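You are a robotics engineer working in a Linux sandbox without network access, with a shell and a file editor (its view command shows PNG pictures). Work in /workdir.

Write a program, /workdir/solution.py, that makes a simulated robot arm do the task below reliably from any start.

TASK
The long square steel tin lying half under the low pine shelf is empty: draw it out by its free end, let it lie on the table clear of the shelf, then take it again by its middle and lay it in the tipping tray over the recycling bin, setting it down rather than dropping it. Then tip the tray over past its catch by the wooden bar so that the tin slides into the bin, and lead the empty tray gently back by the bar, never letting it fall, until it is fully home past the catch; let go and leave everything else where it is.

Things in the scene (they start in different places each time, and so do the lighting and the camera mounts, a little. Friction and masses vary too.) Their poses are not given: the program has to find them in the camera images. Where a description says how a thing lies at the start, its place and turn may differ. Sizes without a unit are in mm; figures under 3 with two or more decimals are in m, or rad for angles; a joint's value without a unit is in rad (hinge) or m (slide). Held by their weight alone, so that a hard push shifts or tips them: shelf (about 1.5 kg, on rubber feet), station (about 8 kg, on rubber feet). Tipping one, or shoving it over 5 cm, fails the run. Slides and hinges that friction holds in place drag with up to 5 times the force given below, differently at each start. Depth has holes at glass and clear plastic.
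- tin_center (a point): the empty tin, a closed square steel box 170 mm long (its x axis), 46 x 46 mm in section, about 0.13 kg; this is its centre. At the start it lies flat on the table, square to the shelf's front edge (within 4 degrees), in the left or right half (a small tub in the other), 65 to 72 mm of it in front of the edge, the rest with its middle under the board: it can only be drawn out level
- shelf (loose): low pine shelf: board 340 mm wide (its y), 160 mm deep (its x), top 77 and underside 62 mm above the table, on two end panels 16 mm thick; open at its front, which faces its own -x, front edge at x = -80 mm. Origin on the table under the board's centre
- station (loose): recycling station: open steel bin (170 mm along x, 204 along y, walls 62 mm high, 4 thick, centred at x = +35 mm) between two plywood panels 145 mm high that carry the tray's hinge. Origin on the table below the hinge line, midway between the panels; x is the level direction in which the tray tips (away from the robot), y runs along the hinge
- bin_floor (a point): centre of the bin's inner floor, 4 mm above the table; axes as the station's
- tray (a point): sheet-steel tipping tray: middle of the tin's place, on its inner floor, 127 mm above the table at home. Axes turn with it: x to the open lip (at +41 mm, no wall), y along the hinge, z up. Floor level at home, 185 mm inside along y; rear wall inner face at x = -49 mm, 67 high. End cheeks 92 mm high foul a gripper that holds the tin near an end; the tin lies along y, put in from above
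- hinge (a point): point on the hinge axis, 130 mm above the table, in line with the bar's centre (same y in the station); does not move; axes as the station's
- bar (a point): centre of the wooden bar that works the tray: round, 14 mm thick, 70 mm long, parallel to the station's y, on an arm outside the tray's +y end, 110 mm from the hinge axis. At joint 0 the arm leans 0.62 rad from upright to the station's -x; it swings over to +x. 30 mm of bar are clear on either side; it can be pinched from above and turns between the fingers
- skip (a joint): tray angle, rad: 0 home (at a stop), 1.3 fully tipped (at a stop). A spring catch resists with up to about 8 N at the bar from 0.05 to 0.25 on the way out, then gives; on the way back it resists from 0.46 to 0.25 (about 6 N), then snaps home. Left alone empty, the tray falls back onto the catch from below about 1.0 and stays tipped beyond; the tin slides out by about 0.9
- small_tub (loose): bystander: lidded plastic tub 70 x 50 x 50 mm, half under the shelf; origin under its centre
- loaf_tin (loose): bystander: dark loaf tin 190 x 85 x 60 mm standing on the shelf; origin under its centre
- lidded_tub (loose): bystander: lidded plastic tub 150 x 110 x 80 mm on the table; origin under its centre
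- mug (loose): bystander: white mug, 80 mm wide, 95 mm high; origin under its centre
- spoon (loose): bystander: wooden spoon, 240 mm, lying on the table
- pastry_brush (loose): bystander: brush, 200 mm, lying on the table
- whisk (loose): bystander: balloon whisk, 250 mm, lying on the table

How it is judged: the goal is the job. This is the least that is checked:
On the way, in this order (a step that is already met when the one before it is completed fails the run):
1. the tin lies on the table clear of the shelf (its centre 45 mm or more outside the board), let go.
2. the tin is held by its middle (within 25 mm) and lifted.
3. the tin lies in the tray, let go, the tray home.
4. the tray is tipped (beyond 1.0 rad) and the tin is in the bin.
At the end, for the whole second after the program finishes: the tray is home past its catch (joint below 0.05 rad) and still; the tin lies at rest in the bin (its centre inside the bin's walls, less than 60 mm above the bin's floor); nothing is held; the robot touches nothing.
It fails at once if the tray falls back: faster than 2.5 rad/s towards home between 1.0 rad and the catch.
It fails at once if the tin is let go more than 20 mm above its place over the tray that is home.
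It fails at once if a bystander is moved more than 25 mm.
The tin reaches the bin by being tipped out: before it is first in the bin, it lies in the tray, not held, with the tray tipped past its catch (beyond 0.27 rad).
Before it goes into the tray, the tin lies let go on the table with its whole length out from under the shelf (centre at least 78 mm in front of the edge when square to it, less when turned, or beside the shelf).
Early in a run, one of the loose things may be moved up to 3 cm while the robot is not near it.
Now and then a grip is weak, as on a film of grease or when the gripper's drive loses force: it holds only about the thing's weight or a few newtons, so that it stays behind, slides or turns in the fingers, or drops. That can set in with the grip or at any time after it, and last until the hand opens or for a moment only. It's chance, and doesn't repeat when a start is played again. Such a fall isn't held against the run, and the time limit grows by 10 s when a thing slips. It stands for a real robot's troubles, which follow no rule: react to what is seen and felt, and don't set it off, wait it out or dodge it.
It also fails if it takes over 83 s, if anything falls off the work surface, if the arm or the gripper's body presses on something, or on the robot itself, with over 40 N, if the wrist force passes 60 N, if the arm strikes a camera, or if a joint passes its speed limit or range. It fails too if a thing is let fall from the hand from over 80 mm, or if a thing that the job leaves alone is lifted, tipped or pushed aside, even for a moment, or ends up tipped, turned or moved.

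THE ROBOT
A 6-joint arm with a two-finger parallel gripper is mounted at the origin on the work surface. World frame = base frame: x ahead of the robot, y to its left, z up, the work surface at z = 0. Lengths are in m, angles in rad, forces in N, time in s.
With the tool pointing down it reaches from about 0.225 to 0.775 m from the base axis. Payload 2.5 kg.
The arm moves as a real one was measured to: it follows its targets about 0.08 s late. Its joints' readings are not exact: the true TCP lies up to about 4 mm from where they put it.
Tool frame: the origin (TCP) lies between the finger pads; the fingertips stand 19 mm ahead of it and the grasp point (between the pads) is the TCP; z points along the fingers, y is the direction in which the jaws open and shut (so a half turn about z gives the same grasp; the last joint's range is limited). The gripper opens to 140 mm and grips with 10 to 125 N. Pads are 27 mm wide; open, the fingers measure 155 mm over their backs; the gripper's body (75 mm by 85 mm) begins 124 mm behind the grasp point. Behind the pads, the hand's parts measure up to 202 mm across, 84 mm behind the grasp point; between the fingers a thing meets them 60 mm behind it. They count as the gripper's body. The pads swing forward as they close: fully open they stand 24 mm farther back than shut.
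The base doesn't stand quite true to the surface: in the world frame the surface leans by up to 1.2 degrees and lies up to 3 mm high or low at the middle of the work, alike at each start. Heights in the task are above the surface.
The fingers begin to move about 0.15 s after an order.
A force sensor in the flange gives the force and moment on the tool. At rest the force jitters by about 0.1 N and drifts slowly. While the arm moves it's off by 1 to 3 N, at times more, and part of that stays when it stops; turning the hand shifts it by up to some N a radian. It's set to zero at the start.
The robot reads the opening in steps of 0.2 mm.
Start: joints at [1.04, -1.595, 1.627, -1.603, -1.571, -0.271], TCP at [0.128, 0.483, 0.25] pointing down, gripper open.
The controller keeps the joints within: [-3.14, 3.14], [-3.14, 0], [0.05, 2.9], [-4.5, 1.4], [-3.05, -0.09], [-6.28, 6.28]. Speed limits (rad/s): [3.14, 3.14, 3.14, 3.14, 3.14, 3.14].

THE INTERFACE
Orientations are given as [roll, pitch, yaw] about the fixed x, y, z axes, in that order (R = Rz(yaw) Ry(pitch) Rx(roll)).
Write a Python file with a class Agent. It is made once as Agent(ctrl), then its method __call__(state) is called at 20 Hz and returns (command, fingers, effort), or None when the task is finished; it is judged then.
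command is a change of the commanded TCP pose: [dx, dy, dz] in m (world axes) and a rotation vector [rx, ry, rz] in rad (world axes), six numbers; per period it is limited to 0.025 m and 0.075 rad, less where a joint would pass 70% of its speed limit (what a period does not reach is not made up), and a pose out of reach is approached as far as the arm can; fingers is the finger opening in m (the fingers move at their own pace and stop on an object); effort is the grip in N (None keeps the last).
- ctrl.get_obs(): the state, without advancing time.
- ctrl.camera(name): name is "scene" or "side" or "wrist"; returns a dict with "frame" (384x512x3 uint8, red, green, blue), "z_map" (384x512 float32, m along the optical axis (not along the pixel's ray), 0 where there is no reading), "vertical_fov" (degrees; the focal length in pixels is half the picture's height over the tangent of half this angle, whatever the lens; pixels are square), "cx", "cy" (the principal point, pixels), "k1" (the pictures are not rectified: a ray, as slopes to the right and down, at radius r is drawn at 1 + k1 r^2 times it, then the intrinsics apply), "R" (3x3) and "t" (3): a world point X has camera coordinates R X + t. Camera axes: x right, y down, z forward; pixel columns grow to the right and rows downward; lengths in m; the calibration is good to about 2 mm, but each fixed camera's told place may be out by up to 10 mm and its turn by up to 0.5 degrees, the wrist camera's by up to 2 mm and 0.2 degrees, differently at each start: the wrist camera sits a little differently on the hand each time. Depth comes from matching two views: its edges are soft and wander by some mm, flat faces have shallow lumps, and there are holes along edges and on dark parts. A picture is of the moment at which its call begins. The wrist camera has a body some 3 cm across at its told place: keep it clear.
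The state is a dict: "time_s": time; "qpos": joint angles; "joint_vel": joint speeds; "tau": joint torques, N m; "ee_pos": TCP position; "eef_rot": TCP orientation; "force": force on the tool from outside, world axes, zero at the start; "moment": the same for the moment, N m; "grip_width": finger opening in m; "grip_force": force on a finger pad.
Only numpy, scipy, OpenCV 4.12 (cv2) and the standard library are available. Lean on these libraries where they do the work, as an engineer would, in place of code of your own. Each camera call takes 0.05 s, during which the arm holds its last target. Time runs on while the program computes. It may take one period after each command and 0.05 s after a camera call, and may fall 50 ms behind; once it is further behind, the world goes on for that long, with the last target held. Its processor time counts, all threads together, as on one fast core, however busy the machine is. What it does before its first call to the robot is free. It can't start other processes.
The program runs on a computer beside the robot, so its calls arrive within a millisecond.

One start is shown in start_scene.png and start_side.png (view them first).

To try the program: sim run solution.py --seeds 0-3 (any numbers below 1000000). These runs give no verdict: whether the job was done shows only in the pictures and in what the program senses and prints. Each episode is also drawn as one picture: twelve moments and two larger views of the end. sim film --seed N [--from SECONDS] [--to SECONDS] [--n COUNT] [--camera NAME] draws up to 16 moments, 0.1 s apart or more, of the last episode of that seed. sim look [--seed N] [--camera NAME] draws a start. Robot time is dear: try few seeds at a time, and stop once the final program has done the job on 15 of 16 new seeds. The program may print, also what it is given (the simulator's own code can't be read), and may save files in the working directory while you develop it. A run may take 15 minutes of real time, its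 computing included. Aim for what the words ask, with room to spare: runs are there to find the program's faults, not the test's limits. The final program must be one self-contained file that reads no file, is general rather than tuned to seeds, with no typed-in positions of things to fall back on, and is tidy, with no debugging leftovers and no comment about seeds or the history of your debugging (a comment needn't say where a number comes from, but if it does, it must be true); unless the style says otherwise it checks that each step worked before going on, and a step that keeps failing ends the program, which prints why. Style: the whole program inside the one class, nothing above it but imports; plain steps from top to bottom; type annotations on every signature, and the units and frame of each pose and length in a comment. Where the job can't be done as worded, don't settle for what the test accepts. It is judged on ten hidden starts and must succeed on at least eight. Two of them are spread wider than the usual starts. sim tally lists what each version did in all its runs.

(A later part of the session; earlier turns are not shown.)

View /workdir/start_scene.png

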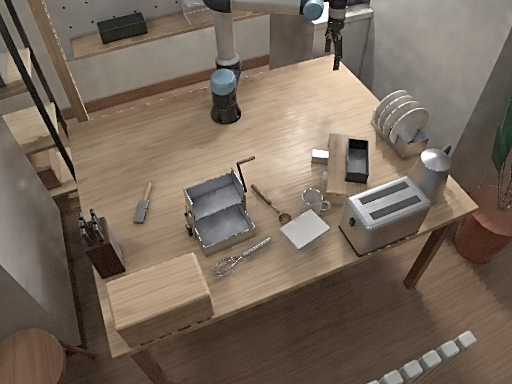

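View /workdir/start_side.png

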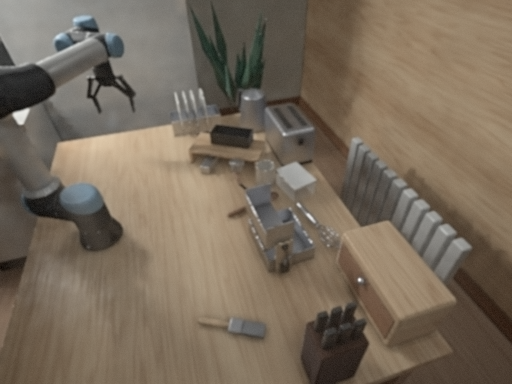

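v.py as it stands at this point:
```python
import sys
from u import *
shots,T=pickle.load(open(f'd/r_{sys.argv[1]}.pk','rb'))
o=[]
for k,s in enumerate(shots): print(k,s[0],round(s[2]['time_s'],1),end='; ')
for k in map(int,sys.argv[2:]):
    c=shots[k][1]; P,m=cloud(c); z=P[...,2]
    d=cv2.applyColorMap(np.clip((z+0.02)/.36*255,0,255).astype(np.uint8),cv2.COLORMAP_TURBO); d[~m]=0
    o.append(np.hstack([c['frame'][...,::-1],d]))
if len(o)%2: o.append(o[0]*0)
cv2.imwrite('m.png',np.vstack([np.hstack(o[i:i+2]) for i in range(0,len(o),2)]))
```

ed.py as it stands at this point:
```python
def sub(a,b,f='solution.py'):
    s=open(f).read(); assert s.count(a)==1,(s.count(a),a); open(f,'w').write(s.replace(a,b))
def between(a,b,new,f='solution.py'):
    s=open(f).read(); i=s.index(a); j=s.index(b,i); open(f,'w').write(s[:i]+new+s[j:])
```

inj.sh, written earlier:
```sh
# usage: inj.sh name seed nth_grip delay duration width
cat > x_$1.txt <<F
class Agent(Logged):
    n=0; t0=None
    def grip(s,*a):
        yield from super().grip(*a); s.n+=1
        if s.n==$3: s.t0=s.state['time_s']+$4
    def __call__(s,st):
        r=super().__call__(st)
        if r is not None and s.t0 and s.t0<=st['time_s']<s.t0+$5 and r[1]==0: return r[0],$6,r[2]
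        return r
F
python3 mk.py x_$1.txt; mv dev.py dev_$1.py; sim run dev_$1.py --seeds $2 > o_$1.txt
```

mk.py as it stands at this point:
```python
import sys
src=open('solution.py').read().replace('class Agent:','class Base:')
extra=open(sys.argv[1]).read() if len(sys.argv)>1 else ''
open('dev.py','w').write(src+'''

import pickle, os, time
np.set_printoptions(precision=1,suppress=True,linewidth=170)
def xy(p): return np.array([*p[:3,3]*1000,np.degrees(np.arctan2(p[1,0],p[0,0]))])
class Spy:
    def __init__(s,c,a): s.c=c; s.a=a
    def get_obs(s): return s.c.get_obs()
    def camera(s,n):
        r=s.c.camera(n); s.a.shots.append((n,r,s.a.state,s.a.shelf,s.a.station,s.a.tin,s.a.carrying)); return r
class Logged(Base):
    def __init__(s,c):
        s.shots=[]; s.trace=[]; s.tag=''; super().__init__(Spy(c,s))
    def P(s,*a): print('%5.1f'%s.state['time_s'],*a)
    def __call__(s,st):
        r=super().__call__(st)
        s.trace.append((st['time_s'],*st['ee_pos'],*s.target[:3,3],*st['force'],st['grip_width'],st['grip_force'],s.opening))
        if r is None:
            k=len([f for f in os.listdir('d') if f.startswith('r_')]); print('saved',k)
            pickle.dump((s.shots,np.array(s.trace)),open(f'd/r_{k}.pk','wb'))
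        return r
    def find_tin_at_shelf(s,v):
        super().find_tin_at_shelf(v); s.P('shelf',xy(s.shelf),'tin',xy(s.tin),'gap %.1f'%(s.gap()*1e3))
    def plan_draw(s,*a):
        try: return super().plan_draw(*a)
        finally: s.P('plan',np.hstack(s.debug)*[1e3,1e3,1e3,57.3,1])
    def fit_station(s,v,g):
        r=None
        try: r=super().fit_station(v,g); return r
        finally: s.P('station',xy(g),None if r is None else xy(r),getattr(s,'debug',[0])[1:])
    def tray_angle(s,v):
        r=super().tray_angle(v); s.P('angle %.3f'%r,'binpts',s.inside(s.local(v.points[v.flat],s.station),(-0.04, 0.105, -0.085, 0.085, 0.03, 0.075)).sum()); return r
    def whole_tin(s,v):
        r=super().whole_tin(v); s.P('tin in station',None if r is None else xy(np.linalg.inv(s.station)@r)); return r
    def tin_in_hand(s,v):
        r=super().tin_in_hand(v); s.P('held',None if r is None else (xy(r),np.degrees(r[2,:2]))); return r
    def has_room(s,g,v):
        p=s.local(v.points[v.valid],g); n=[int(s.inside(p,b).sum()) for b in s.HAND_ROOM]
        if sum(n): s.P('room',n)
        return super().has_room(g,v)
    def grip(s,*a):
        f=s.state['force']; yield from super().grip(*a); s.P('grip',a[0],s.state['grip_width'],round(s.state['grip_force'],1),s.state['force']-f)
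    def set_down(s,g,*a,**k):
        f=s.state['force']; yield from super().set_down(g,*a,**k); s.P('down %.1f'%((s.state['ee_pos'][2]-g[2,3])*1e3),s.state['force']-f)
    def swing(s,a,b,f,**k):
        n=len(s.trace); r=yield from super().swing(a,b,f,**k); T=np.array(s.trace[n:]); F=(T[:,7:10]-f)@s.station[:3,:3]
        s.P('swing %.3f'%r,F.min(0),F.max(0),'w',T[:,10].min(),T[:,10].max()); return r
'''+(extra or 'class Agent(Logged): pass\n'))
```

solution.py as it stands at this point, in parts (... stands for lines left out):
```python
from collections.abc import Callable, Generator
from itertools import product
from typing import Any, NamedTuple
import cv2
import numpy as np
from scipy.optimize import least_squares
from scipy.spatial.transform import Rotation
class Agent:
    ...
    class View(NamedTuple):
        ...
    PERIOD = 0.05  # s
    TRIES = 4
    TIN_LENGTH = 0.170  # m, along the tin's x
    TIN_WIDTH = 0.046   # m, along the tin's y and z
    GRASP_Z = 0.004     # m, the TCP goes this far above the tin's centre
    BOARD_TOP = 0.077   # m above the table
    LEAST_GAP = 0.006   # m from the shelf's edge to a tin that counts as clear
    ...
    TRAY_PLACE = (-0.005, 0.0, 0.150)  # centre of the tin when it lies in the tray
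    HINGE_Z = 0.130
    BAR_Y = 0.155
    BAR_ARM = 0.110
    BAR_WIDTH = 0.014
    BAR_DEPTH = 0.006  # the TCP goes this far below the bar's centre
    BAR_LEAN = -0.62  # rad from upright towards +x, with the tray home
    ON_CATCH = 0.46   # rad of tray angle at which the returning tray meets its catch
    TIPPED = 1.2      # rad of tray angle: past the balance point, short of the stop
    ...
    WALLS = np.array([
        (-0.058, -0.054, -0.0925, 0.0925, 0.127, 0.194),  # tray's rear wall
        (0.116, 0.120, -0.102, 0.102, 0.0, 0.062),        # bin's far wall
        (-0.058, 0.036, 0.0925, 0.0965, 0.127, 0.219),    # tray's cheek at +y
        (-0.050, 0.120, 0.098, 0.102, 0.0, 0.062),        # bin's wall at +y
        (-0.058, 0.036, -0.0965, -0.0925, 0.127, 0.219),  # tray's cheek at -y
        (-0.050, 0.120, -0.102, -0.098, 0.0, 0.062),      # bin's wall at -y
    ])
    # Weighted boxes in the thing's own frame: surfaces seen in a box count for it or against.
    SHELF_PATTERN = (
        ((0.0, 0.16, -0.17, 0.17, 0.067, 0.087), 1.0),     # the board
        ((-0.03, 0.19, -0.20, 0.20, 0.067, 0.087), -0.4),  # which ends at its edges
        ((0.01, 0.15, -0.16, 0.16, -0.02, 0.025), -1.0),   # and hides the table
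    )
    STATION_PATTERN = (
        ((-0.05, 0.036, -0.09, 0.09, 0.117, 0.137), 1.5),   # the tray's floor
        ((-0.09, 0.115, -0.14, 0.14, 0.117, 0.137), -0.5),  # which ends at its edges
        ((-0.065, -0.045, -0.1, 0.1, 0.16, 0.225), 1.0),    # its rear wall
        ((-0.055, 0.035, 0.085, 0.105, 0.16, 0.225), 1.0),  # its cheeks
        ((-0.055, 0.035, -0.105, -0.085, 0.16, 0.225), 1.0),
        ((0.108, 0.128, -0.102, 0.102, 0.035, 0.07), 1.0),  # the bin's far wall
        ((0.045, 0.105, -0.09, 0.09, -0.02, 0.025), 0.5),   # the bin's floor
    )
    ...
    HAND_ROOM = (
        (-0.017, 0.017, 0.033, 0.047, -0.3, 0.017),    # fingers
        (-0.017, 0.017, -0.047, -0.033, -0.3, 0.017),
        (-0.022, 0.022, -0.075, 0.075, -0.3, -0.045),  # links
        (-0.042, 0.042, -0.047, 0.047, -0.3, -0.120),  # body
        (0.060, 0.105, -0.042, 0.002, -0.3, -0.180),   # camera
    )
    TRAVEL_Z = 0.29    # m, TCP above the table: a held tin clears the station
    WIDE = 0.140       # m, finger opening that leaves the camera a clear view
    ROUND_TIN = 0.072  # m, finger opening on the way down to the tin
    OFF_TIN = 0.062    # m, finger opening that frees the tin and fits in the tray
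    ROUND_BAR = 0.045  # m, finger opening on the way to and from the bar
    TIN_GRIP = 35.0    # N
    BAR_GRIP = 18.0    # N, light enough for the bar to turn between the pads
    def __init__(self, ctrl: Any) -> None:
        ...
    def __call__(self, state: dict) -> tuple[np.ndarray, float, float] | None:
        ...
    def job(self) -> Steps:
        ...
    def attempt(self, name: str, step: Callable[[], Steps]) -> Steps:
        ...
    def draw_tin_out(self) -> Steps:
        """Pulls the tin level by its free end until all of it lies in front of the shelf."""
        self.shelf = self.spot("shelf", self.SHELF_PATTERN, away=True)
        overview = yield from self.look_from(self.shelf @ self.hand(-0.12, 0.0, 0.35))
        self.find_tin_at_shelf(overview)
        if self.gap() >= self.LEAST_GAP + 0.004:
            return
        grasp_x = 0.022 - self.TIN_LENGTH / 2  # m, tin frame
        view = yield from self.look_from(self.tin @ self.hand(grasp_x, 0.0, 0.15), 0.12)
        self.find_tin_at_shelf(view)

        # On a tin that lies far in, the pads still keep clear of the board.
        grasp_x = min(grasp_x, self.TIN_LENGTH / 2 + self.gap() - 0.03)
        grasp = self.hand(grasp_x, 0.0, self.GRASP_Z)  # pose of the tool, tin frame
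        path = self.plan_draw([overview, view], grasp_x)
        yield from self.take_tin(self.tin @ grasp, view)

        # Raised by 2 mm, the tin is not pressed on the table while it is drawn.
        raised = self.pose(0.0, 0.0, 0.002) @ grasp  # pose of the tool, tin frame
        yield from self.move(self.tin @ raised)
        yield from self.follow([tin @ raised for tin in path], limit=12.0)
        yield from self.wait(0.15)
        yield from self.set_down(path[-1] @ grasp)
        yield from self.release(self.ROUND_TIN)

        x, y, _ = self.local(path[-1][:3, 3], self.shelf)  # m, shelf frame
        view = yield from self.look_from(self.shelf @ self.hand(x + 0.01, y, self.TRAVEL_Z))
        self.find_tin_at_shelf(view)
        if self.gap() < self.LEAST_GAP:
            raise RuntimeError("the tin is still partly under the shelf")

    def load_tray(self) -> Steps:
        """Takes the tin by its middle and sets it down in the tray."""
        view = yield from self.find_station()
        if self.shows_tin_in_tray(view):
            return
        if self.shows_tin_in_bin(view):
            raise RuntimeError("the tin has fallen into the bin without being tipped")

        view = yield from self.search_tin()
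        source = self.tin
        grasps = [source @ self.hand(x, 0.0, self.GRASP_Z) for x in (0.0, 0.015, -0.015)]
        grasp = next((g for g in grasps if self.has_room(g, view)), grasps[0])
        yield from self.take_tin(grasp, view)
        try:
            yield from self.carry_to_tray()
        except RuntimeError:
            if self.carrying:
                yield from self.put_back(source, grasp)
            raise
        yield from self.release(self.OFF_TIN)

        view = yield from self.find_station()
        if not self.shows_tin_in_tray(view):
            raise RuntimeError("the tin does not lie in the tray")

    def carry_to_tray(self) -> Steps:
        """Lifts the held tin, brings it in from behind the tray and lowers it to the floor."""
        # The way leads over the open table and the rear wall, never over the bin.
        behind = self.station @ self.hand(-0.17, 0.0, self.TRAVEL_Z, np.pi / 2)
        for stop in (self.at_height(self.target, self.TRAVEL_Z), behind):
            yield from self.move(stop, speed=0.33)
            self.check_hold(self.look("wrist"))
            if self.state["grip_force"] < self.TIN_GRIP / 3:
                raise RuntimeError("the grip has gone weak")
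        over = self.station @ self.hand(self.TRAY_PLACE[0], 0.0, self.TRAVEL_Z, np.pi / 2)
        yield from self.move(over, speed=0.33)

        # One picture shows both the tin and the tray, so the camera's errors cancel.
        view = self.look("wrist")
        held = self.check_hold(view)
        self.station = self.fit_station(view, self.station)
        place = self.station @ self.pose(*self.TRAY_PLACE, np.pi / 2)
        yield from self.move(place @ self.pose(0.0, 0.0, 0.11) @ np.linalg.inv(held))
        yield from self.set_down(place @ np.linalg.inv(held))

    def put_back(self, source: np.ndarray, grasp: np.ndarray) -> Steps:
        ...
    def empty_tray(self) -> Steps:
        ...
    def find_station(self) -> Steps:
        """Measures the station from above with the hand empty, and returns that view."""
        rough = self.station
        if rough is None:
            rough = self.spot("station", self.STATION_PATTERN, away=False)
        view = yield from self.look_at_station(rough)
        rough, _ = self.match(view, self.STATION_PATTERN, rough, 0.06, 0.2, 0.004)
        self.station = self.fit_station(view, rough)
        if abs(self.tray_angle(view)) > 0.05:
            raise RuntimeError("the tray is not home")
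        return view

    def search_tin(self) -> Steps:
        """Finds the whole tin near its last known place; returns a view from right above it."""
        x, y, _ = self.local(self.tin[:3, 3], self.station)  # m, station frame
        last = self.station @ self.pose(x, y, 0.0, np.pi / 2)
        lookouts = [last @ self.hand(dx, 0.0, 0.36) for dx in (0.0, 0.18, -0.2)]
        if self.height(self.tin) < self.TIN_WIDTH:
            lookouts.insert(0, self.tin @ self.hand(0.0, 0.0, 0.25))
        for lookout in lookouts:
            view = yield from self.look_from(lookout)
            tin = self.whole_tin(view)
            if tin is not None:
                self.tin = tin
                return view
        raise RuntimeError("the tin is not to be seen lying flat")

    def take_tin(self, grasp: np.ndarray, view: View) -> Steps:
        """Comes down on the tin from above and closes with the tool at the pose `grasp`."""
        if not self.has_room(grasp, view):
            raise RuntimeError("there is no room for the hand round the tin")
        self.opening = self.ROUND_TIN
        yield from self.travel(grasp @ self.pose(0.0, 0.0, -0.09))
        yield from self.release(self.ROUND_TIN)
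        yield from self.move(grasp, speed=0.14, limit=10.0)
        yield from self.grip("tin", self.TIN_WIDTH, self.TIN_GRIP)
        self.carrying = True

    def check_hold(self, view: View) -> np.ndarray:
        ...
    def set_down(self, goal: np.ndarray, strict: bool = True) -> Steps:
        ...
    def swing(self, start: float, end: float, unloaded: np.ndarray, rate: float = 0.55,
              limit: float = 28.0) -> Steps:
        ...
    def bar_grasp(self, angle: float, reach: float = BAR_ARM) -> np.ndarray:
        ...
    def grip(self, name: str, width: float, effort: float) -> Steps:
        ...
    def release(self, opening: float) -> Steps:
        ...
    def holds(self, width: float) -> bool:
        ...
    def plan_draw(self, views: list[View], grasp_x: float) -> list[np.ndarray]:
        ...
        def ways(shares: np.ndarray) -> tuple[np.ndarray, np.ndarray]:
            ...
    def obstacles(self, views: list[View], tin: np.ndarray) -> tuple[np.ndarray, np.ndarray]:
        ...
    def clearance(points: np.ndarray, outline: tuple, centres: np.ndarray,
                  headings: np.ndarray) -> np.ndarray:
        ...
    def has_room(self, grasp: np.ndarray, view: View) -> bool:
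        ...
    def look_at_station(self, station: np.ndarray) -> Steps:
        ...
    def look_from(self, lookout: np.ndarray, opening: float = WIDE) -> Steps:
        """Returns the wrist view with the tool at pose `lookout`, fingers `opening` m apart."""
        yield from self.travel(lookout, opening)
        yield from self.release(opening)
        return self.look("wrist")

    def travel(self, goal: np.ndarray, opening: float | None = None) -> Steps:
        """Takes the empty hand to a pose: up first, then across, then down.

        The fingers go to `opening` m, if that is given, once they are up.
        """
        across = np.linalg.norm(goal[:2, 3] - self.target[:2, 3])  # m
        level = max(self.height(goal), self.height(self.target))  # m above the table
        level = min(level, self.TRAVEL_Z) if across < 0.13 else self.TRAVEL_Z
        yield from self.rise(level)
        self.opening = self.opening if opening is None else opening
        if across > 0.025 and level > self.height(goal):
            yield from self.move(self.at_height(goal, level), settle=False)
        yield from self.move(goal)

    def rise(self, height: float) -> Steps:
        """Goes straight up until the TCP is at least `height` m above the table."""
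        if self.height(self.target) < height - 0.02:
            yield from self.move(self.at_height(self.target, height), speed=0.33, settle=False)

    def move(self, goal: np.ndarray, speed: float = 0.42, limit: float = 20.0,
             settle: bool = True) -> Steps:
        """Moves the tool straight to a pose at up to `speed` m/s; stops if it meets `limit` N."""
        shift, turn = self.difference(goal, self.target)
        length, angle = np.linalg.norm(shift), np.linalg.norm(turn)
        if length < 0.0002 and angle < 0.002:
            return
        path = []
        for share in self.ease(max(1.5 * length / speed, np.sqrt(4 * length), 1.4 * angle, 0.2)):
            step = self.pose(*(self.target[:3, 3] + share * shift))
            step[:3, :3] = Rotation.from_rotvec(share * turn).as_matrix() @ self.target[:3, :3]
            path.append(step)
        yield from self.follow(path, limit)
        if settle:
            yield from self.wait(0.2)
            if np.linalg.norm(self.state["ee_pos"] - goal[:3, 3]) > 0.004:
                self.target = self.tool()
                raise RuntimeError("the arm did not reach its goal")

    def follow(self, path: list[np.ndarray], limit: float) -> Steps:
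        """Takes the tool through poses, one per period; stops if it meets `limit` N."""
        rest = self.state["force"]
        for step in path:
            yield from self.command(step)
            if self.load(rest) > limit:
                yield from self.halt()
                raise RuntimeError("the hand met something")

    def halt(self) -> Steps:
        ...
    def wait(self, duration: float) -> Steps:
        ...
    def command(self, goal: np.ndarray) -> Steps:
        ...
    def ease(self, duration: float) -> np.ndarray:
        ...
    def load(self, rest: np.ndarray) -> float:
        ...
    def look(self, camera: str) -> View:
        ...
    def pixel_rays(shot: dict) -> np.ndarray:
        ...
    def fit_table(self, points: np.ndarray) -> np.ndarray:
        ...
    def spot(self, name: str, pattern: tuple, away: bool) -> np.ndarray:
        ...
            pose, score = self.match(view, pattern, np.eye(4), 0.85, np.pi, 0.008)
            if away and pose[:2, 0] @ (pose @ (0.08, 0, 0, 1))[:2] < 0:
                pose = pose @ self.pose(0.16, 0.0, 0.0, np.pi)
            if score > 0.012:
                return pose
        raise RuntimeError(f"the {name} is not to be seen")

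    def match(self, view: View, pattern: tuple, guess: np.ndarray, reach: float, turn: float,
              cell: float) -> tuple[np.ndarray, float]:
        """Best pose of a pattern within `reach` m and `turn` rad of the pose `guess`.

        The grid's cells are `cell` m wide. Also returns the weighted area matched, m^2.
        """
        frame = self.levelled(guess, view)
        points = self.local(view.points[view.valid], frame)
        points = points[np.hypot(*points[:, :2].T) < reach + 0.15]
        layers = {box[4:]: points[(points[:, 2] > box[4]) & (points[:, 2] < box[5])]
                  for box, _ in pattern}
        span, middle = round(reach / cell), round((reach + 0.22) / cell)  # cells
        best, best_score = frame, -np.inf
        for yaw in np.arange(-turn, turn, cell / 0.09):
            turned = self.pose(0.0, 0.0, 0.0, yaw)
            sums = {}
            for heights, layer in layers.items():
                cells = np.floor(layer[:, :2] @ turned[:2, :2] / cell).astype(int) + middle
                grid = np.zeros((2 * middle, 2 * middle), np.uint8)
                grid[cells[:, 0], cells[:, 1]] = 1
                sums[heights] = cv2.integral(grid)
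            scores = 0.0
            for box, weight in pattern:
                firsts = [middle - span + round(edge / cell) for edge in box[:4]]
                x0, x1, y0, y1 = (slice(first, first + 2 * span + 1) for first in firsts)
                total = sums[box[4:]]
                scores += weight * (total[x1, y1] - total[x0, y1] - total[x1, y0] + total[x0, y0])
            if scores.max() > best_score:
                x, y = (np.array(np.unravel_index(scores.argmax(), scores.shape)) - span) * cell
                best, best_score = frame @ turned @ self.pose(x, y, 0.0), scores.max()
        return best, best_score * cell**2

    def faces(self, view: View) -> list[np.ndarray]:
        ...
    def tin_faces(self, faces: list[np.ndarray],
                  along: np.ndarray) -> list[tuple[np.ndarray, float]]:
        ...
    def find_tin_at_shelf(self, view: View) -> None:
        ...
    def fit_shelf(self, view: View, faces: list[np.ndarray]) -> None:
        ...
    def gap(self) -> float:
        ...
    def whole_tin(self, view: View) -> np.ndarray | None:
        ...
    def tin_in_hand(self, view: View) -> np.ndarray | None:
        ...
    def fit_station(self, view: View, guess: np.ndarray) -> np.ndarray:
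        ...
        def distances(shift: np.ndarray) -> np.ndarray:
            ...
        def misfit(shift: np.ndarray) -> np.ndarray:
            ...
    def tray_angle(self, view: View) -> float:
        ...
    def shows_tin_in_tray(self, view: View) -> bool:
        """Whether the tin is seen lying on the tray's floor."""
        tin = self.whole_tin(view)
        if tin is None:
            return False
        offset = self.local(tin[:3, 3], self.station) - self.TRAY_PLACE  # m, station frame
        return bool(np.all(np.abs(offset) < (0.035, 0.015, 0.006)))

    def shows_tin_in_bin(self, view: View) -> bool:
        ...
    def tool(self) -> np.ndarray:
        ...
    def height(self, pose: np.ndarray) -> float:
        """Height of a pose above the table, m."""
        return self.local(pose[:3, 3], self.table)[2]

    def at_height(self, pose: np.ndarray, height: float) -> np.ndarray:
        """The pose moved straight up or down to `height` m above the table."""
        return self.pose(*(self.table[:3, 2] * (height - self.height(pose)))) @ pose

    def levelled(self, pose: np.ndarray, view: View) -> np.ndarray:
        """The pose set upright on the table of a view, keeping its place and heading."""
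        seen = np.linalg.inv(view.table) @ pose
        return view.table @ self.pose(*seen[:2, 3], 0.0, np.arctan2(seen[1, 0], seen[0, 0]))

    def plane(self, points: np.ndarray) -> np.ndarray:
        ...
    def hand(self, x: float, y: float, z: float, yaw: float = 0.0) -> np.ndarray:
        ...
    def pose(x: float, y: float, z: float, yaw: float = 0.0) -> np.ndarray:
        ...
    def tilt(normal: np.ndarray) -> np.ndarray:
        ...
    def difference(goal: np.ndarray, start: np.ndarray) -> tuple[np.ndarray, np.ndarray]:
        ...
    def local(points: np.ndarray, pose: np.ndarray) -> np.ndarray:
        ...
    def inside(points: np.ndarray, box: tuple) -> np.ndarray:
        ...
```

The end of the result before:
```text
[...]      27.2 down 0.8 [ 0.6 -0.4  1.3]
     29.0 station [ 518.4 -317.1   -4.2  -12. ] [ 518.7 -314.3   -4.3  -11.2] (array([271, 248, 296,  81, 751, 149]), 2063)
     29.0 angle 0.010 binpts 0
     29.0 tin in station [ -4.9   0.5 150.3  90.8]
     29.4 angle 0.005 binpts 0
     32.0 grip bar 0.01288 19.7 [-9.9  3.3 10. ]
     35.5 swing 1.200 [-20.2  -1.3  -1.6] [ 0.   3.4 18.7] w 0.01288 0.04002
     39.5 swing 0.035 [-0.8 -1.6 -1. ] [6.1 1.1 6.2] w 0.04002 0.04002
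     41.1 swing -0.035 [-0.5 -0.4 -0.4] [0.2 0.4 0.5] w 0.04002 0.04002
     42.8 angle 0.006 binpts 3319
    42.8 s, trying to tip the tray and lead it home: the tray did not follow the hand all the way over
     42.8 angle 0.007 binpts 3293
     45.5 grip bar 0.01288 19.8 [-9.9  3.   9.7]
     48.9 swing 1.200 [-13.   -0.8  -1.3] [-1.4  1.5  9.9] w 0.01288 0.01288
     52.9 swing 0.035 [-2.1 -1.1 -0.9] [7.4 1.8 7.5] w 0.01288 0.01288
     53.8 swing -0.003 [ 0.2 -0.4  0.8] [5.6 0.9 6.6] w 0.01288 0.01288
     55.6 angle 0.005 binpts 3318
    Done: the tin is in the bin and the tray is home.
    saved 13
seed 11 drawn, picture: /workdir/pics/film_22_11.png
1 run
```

```bash
cd /workdir; python3 v.py 12 8 9 10 11 12; python3 -c "
import pickle,numpy as np
np.set_printoptions(precision=1,suppress=True,linewidth=170)
s,T=pickle.load(open('d/r_11.pk','rb'))
print()
for a,b,k in((7.5,12,3),):
  for r in T[(T[:,0]>a)&(T[:,0]<b)][::k]: print('%.2f'%r[0],r[1:4]*1e3,(r[4:7]-r[1:4])*1e3,r[7:10],'%.1f %.1f'%(r[10]*1e3,r[11]))
"; sim film --seed 7 --from 7.5 --to 12.5 --n 8 --camera wrist
```

View /workdir/m.png

```text
0 scene 0.0; 1 wrist 2.6; 2 wrist 4.3; 3 wrist 12.1; 4 scene 12.1; 5 wrist 13.8; 6 wrist 15.7; 7 wrist 19.8; 8 wrist 22.0; 9 wrist 24.0; 10 wrist 24.9; 11 wrist 26.0; 12 wrist 27.7; 13 wrist 29.0; 14 wrist 29.9; 15 wrist 31.0; 16 wrist 32.7; 17 wrist 34.0; 18 wrist 35.0; 19 wrist 36.1; 20 wrist 37.7; 
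7.52 [561.3 216.2  19.9] [ 0.  0. -0.] [ 0.3 -0.2  0.8] 62.1 0.0
7.67 [561.5 216.3  20.1] [-0.2 -0.  -0.2] [ 0.6 -0.5  2.8] 45.1 36.5
7.82 [561.3 216.3  20.2] [-0.   0.   1.4] [ 0.5 -0.2 -0.6] 45.1 36.1
7.97 [561.2 216.3  21.6] [0.1 0.  0.3] [ 0.1 -0.5  0.2] 45.8 8.1
8.12 [561.3 216.3  21.8] [-0.8  0.2  0. ] [ 0.3 -0.6 -0.6] 45.8 8.0
8.27 [559.4 216.6  21.7] [-4.5 -0.1  0. ] [ 0.9 -1.3 -0.8] 45.8 8.0
8.42 [553.2 216.2  21.7] [-6.9 -1.5  0. ] [ 0.4  0.  -0.9] 45.8 7.9
8.57 [544.3 214.1  21.6] [-8.4 -2.8 -0. ] [ 0.6 -0.7 -0.5] 45.8 7.9
8.72 [533.5 210.5  21.5] [-9.3 -3.8 -0. ] [ 1.2 -1.2 -1.5] 45.8 7.9
8.87 [521.7 205.5  21.4] [-9.9 -4.7 -0. ] [ 1.3 -1.  -1.2] 45.8 7.9
9.02 [509.2 199.6  21.4] [-10.1  -5.2  -0. ] [ 0.5 -0.4 -0.4] 45.8 7.9
9.17 [496.6 193.   21.3] [-9.9 -5.5 -0. ] [ 1.7 -1.4 -1.8] 45.8 7.8
9.32 [484.3 186.1  21.2] [-9.4 -5.5 -0. ] [ 0.5 -1.9 -1.1] 45.8 7.8
9.47 [472.5 179.2  21.2] [-8.7 -5.4  0. ] [-0.  -2.1 -1.1] 45.8 7.8
9.62 [461.8 172.6  21.2] [-7.7 -4.9  0. ] [ 0.4 -0.7 -0.2] 45.8 7.8
9.77 [452.3 166.6  21.1] [-6.4 -4.2  0. ] [ 0.6 -2.  -0.8] 45.8 7.8
9.92 [444.6 161.5  21.1] [-4.9 -3.3  0. ] [ 0.9 -2.2 -0.5] 45.8 7.7
10.07 [438.7 157.6  21.1] [-3.1 -2.1  0. ] [ 0.6 -2.3 -0.9] 45.8 7.7
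10.22 [435.3 155.2  21.1] [-1.  -0.7 -0. ] [-0.4 -1.7 -1.4] 45.8 7.7
10.37 [434.3 154.5  21.1] [-0. -0. -0.] [ 0.4 -2.1 -0.5] 45.8 7.8
10.52 [434.3 154.5  20.9] [-0.  -0.  -0.7] [ 0.2 -2.   0.8] 45.8 7.8
10.67 [434.3 154.5  20.1] [-0.  -0.  -0.8] [ 0.4 -1.9  0.9] 45.8 8.0
10.82 [434.3 154.5  19.2] [-0.  -0.  -0.8] [-0.1 -2.   0.9] 45.8 8.3
10.97 [434.3 154.4  18.3] [-0.  -0.  -0.8] [ 0.4 -1.9  0.9] 45.8 8.5
11.12 [434.4 154.4  17.4] [-0.  -0.  -0.8] [ 0.3 -1.6  0.7] 45.8 8.7
11.27 [434.4 154.4  16.5] [-0.  -0.  -0.8] [ 0.2 -2.2  1.3] 45.8 8.9
11.42 [434.4 154.4  15.6] [-0.  -0.  -0.8] [ 0.4 -2.4  0.8] 45.8 8.6
11.57 [434.4 154.4  14.7] [-0.  -0.  -0.8] [ 0.7 -3.   0.6] 45.8 8.0
11.72 [434.3 154.4  14.2] [ 0.  -0.   0.2] [ 1.2 -3.3 -0.2] 45.8 7.9
11.87 [434.3 154.4  14.3] [ 0.1 -0.   0.1] [ 0.9 -2.8 -0.6] 45.8 7.9
picture: /workdir/pics/part_1_7.png
```

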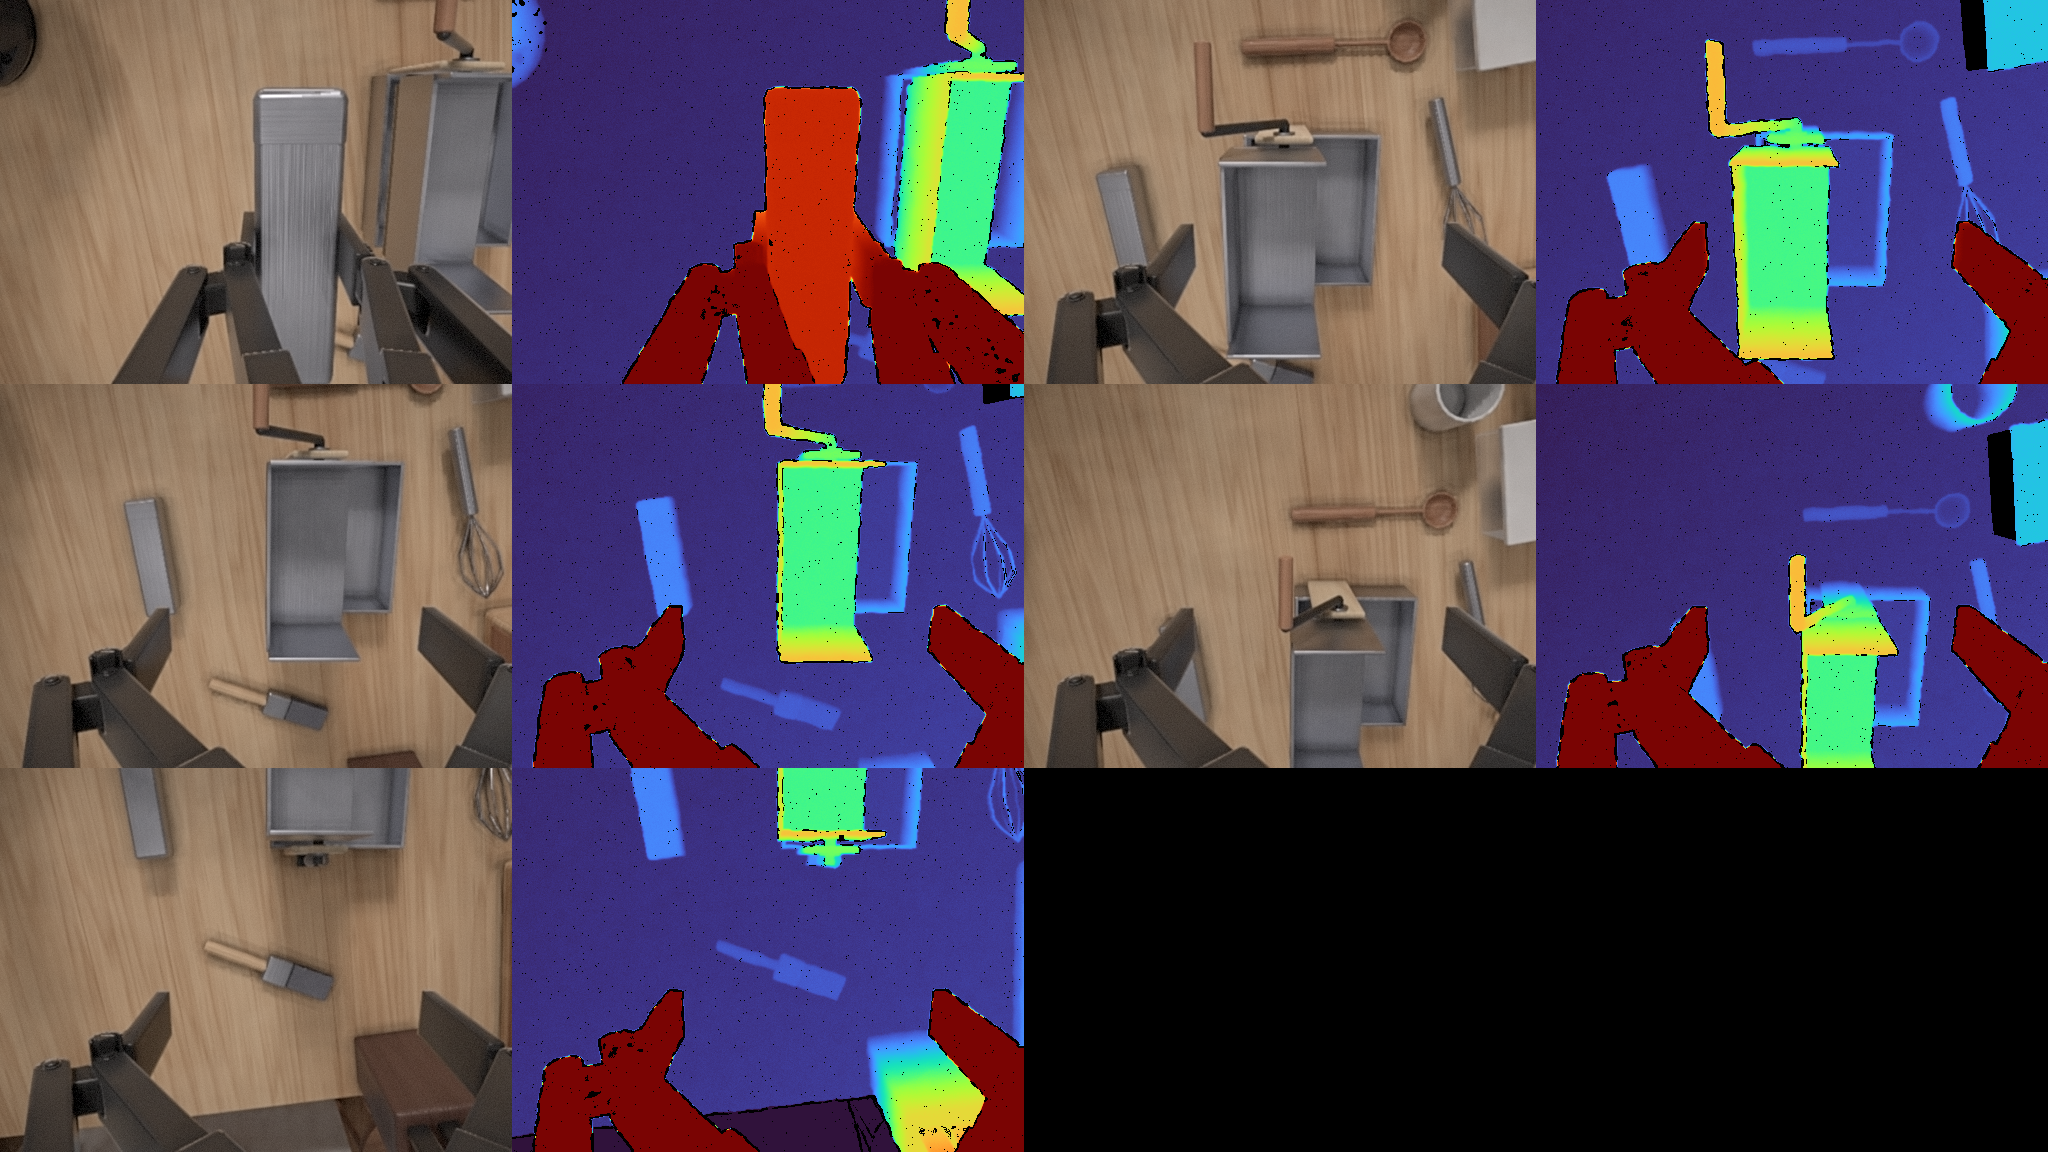

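```bash
cd /workdir; python3 - <<'E'
from ed import *
between('    def search_tin(','    def take_tin(','''    def search_tin(self, view: View) -> Steps:
        """Finds the tin, in this view or round its last known place; returns a view from above."""
        x, y, _ = self.local(self.tin[:3, 3], self.station)  # m, station frame
        lookouts = [self.station @ self.hand(x + dx, y + dy, 0.36, np.pi / 2)
                    for dx, dy in ((-0.12, -0.08), (0.0, 0.18), (0.15, -0.1), (-0.1, -0.25))]
        glimpse, _ = self.loose_tin(view)
        glimpse = self.tin if glimpse is None else glimpse
        for _ in lookouts + [None] * 2:
            if glimpse is None and not lookouts:
                break
            overhead = glimpse is not None
            view = yield from self.look_from(
                self.levelled(glimpse, view) @ self.hand(0.0, 0.0, self.TRAVEL_Z) if overhead
                else lookouts.pop(0))
            glimpse, whole = self.loose_tin(view)
            if overhead and whole:
                self.tin = glimpse
                return view
        raise RuntimeError("the tin is not to be seen lying on its side")

''')
sub("        for _ in lookouts + [None] * 2:\n            if glimpse is None and not lookouts:\n                break\n            overhead = glimpse is not None\n            view = yield from self.look_from(\n                self.levelled(glimpse, view) @ self.hand(0.0, 0.0, self.TRAVEL_Z) if overhead\n                else lookouts.pop(0))\n",
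"""        for _ in range(7):
            overhead = glimpse is not None
            if overhead:
                lookouts.insert(0, self.levelled(glimpse, view) @ self.hand(0.0, 0.0, self.TRAVEL_Z))
            if not lookouts:
                break
            view = yield from self.look_from(lookouts.pop(0))
""")
sub("view = yield from self.search_tin()","view = yield from self.search_tin(view)")
between('    def whole_tin(','    def tin_in_hand(','''    def loose_tin(self, view: View) -> tuple[np.ndarray | None, bool]:
        """Pose of as much of the tin as is in view, if any, and whether that is all of it."""
        best, best_length = None, 0.075  # pose, m
        for face, length in self.tin_faces(self.faces(view), self.station[:3, 1]):
            seen = np.linalg.inv(view.table) @ face  # pose, table frame
            # A tin that lies level lies on the table or in the tray.
            resting = min(abs(seen[2, 3] - z) for z in (self.TIN_WIDTH / 2, self.TRAY_PLACE[2]))
            leaning = seen[2, 2] < np.cos(0.05)
            if (resting < 0.008 or leaning) and best_length < length < self.TIN_LENGTH + 0.012:
                best, best_length = face, length
        return best, best_length > self.TIN_LENGTH - 0.012

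''')
sub('''        tin = self.whole_tin(view)
        if tin is None:
            return False''','''        tin, whole = self.loose_tin(view)
        if not whole:
            return False''')
sub('''        self.shelf = self.spot("shelf", self.SHELF_PATTERN, away=True)
''','''        board = self.spot("shelf", self.BOARD_PATTERN)
        if board[:2, 0] @ board[:2, 3] < 0:  # the open front is the long side facing the robot
            board = board @ self.pose(0.0, 0.0, 0.0, np.pi)
        self.shelf = board @ self.pose(-0.08, 0.0, 0.0)
''')
sub('self.STATION_PATTERN, away=False)','self.STATION_PATTERN)')
between('    def spot(','    def match(','''    def spot(self, name: str, pattern: tuple) -> np.ndarray:
        """Rough pose of a thing anywhere within reach, from a fixed camera."""
        for camera in ("scene", "side"):
            pose, score = self.match(self.look(camera), pattern, np.eye(4), 0.85, np.pi, 0.008)
            if score > 0.012:
                return pose
        raise RuntimeError(f"the {name} is not to be seen")

''')
between('    # Weighted boxes','    STATION_PATTERN','''    # In a pattern, surfaces seen inside a box count for or against a pose, by the box's weight.
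    # The shelf's board, in a frame like the shelf's but with its origin under the board's centre.
    BOARD_PATTERN = (
        ((-0.08, 0.08, -0.17, 0.17, 0.067, 0.087), 1.0),   # the board
        ((-0.11, 0.11, -0.20, 0.20, 0.067, 0.087), -0.4),  # which ends at its edges
        ((-0.07, 0.07, -0.16, 0.16, -0.02, 0.025), -1.0),  # and hides the table
    )
    # The station with the tray home, station frame.
''')
sub("        yield from self.travel(lookout, opening)","        yield from self.travel(self.within_reach(lookout), opening)")
sub("behind = self.station @ self.hand(-0.17, 0.0, self.TRAVEL_Z, np.pi / 2)","behind = self.within_reach(self.station @ self.hand(-0.18, 0.0, self.TRAVEL_Z, np.pi / 2))")
sub('''    def levelled(''','''    def within_reach(self, pose: np.ndarray) -> np.ndarray:
        """The tool pose moved towards or away from the base to where the arm reaches easily."""
        radius = np.hypot(*pose[:2, 3])  # m
        return self.pose(*pose[:2, 3] * (np.clip(radius, 0.27, 0.70) / radius - 1), 0.0) @ pose

    def levelled(''')
between('    def move(self','    def follow(','''    def move(self, goal: np.ndarray, speed: float = 0.42, limit: float = 20.0) -> Steps:
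        """Glides to a pose, comes to rest and makes up for any way that the arm has lost."""
        for _ in range(2):
            yield from self.glide(goal, speed, limit)
            yield from self.wait(0.2)
            shift, turn = self.difference(goal, self.tool())
            if np.linalg.norm(shift) < 0.003 and np.linalg.norm(turn) < 0.02:
                return
            self.target = self.tool()
        raise RuntimeError("the arm does not reach its goal")

    def glide(self, goal: np.ndarray, speed: float = 0.42, limit: float = 20.0) -> Steps:
        """Moves the tool straight to a pose at up to `speed` m/s; stops if it meets `limit` N."""
        shift, turn = self.difference(goal, self.target)
        length, angle = np.linalg.norm(shift), np.linalg.norm(turn)  # m, rad
        path = []
        for share in self.ease(max(1.5 * length / speed, np.sqrt(4 * length), 1.4 * angle)):
            step = self.pose(*(self.target[:3, 3] + share * shift))
            step[:3, :3] = Rotation.from_rotvec(share * turn).as_matrix() @ self.target[:3, :3]
            path.append(step)
        yield from self.follow(path, limit)

''')
sub("yield from self.move(self.at_height(goal, level), settle=False)","yield from self.glide(self.at_height(goal, level))")
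sub("yield from self.move(self.at_height(self.target, height), speed=0.33, settle=False)","yield from self.glide(self.at_height(self.target, height), speed=0.33)")
sub('''    def whole_tin(s,v):
        r=super().whole_tin(v); s.P('tin in station',None if r is None else xy(np.linalg.inv(s.station)@r)); return r''','''    def loose_tin(s,v):
        r,w=super().loose_tin(v)
        if r is not None: s.P('tin in station',xy(np.linalg.inv(s.station)@r),w,'tilt %.0f'%np.degrees(np.arccos(r[2,2])))
        return r,w''','mk.py')
E
bash inj.sh b 10 2 3.9 0.15 0.055; bash inj.sh a 12 2 3.6 0.15 0.055;  bash inj.sh c 13 2 0.9 0.04 0.0475; cat o_b.txt o_a.txt o_c.txt | cut -c1-150
```

```text
seed 10: ran (42.49 s, 0.74 s of it while the program computed)
  peaks (forces smoothed over 0.04 s; joint_speed as a share of its limit): {'wrist_N': 35.16, 'joint_speed': 0.51}
  printed:
      2.5 shelf [530.1 272.   -9.3  67.7] tin [474.3 315.3  12.4  67.9] gap -103.8
      4.2 shelf [529.9 273.5  -9.2  67.6] tin [475.6 315.3  12.4  66.6] gap -103.2
      4.2 plan [30.4 22.   0.   0.   0.7]
      6.8 grip tin 0.04508 36.7 [0.4 0.4 1.9]
      9.7 down -0.8 [0.6 0.2 1.2]
     11.9 shelf [530.4 272.4  -9.5  68.2] tin [427.  200.5  13.2  67.2] gap 19.9
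     13.7 station [ 503.4 -241.9   -3.6   -5.6] [ 504.5 -237.4   -3.6   -8.1] (array([270, 242, 330,  77, 766, 162]), 2022)
     13.7 angle 0.009 binpts 0
     15.3 tin in station [-136.9  420.1   22.6   75.3] True tilt 1
     18.0 grip tin 0.04508 36.2 [-0.1 -0.2  2.7]
     19.4 held (array([-0.1, -0.6,  4.1,  0.8]), array([ 0.1, -0.3]))
     21.6 held (array([-0.2,  0.4,  4.1, -0.7]), array([ 0.1, -0.4]))
    22.3 s, trying to lay the tin in the tray: the tin has slipped from the fingers
     23.6 station [ 504.  -241.4   -3.6   -6.8] [ 504.5 -237.4   -3.6   -8. ] (array([274, 256, 288,  68, 840, 152]), 2092)
     23.6 angle 0.010 binpts 0
     24.6 tin in station [-326.4  126.8   22.1  156.9] False tilt 1
     26.6 tin in station [-362.6  141.1   20.3  157.7] True tilt 1
    28.3 s, trying to lay the tin in the tray: the hand met something
     31.1 station [ 504.  -241.4   -3.6   -6.7] [ 504.3 -237.4   -3.6   -7.9] (array([276, 259, 296,  74, 837, 148]), 2098)
     31.1 angle 0.010 binpts 0
     33.1 tin in station [-362.6  142.2   20.3  157.5] True tilt 1
    34.8 s, trying to lay the tin in the tray: the hand met something
     37.5 station [ 503.9 -241.3   -3.6   -6.7] [ 504.5 -237.4   -3.6   -7.9] (array([267, 253, 304,  69, 834, 153]), 2104)
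     37.5 angle 0.011 binpts 0
     39.5 tin in station [-363.4  143.3   20.4  157.6] True tilt 1
    41.2 s, trying to lay the tin in the tray: the hand met something
    Stopped: could not lay the tin in the tray in 4 tries.
    saved 14
seed 10 drawn, picture: /workdir/pics/film_23_10.png
1 run
seed 12: ran (50.15 s, 0.95 s of it while the program computed)
  peaks (forces smoothed over 0.04 s; joint_speed as a share of its limit): {'wrist_N': 14.76, 'joint_speed': 0.48}
  printed:
      2.4 shelf [500.9 287.7  -8.9  54.8] tin [455.7 341.2  12.7  55.9] gap -103.0
      4.1 shelf [501.  289.1  -8.1  54.9] tin [455.3 340.9  13.4  56.7] gap -101.7
      4.1 plan [32.  22.   0.   0.   0.7]
      6.8 grip tin 0.04508 36.7 [0.4 0.  3.2]
      9.7 down -0.8 [ 1.1 -0.8  3. ]
     11.9 shelf [501.3 287.4  -8.6  55.5] tin [387.4 239.1  13.5  56.7] gap 19.1
     13.7 station [ 520.8 -194.1   -2.5    4.6] [ 521.5 -189.8   -2.6    4.8] (array([276, 261, 360,  82, 824, 169]), 2188)
     13.7 angle 0.008 binpts 0
     15.4 tin in station [-99.7 436.7  22.9  51.9] True tilt 1
     18.2 grip tin 0.04508 36.6 [-0.2  0.5  2.7]
     19.6 held (array([1.2, 0.8, 3.6, 0.6]), array([ 0.1, -0.2]))
     21.9 held (array([0.6, 0.4, 3.6, 0. ]), array([ 0.1, -0.2]))
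    22.2 s, trying to lay the tin in the tray: the tin has slipped from the fingers
     23.7 station [ 521.9 -193.8   -2.5    6.1] [ 521.5 -189.9   -2.6    4.8] (array([280, 254, 305,  67, 836, 145]), 2109)
     23.7 angle 0.007 binpts 0
     23.7 tin in station [-177.7    3.5   22.6   93.1] False tilt 1
     23.7 tin in station [-177.7    3.5   22.6   93.1] False tilt 1
     25.0 tin in station [-177.8   -9.3   20.4   93.6] True tilt 1
     27.8 grip tin 0.04508 36.2 [-0.  -0.1  4.1]
     29.1 held (array([-1. ,  0.8,  3.7,  0.6]), array([ 0. , -0.1]))
     29.6 held (array([-0.5,  0.5,  3.7,  1.1]), array([ 0. , -0.1]))
     30.8 held (array([-0.6,  0.7,  3.7,  0.7]), array([ 0. , -0.2]))
     30.8 station [ 521.5 -189.9   -2.6    4.8] [ 521.7 -189.3   -3.     5.2] (array([ 755, 1577,  481,  158,    0,   28]), 3635)
     34.1 down -0.0 [ 0.7 -0.1  2.3]
     36.0 station [ 522.  -193.3   -2.5    3.9] [ 521.5 -190.    -2.6    4.9] (array([281, 243, 299,  68, 752, 151]), 2061)
     36.0 angle 0.010 binpts 0
     36.0 tin in station [ -5.5  -0.8 149.8  90.4] True tilt 1
     36.3 angle 0.008 binpts 0
     38.9 grip bar 0.01288 19.8 [-5.5  0.1  4.5]
     42.3 swing 1.200 [-14.6  -1.6  -0.6] [-1.   1.4  7.1] w 0.01288 0.01288
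     46.2 swing 0.035 [-2.4 -2.6 -2.8] [9.3 1.8 8. ] w 0.01288 0.01288
     47.0 swing 0.010 [ 0.5 -0.6  0.3] [6.  1.2 5.9] w 0.01288 0.01288
     48.8 angle 0.011 binpts 2822
    Done: the tin is in the bin and the tray is home.
    saved 15
seed 12 drawn, picture: /workdir/pics/film_24_12.png
1 run
seed 13: ran (42.08 s, 0.68 s of it while the program computed)
  peaks (forces smoothed over 0.04 s; joint_speed as a share of its limit): {'wrist_N': 12.57, 'joint_speed': 0.43}
  printed:
      2.5 shelf [560.9 282.1  -8.5  50.4] tin [617.2 264.5  15.8  49.4] gap -107.7
      4.2 shelf [557.6 285.9  -8.1  50.5] tin [616.6 263.2  16.3  49.2] gap -105.5
      4.2 plan [30.  22.   0.   0.   0.7]
      6.8 grip tin 0.04577 34.8 [-0.6  0.1  1.9]
      9.7 down -0.5 [ 0.5 -0.3  1.6]
     11.9 shelf [557.1 285.4  -8.6  50.4] tin [537.3 165.9  15.9  53.1] gap 18.7
     13.5 station [ 600.5 -237.2   -1.7   -5.6] [ 602.3 -231.5   -1.8   -3.5] (array([288, 250, 316,  80, 823, 155]), 2122)
     13.5 angle 0.008 binpts 0
     15.1 tin in station [-90.  390.2  22.8  56.5] True tilt 1
     17.8 grip tin 0.04508 36.8 [ 0.4 -0.8  2.2]
     19.2 held (array([ 0.7,  2.3, 13.8, -0. ]), array([0.3, 0.3]))
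     21.3 held (array([ 0.7,  2.4, 13.8, -0.2]), array([0.3, 0.2]))
     22.4 held (array([ 0.7,  2.7, 13.9, -0. ]), array([0.3, 0.1]))
     22.4 station [ 602.3 -231.5   -1.8   -3.5] [ 602.1 -230.6   -2.    -3. ] (array([ 790, 1551,  483,  135,    0,   11]), 3709)
     25.7 down 0.3 [-0.3 -0.9  1.8]
     27.5 station [ 601.8 -234.6   -1.7   -4.3] [ 602.2 -231.2   -1.8   -3.3] (array([273, 255, 302,  75, 761, 146]), 2066)
     27.5 angle 0.010 binpts 0
     27.5 tin in station [ -6.3  -0.2 150.1  91.2] True tilt 1
     27.8 angle 0.008 binpts 0
     30.4 grip bar 0.01288 20.0 [-7.2  0.9  6. ]
     33.8 swing 1.200 [-13.1  -1.   -0.9] [-1.1  0.8  6.2] w 0.01288 0.01288
     37.8 swing 0.035 [-2.8 -1.7 -2.3] [8.6 1.3 6.5] w 0.01288 0.01288
     38.9 swing -0.017 [ 0.1  0.  -0.2] [5.6 0.9 4.6] w 0.01288 0.01288
     40.7 angle 0.010 binpts 3193
    Done: the tin is in the bin and the tray is home.
    saved 16
seed 13 drawn, picture: /workdir/pics/film_25_13.png
1 run
```

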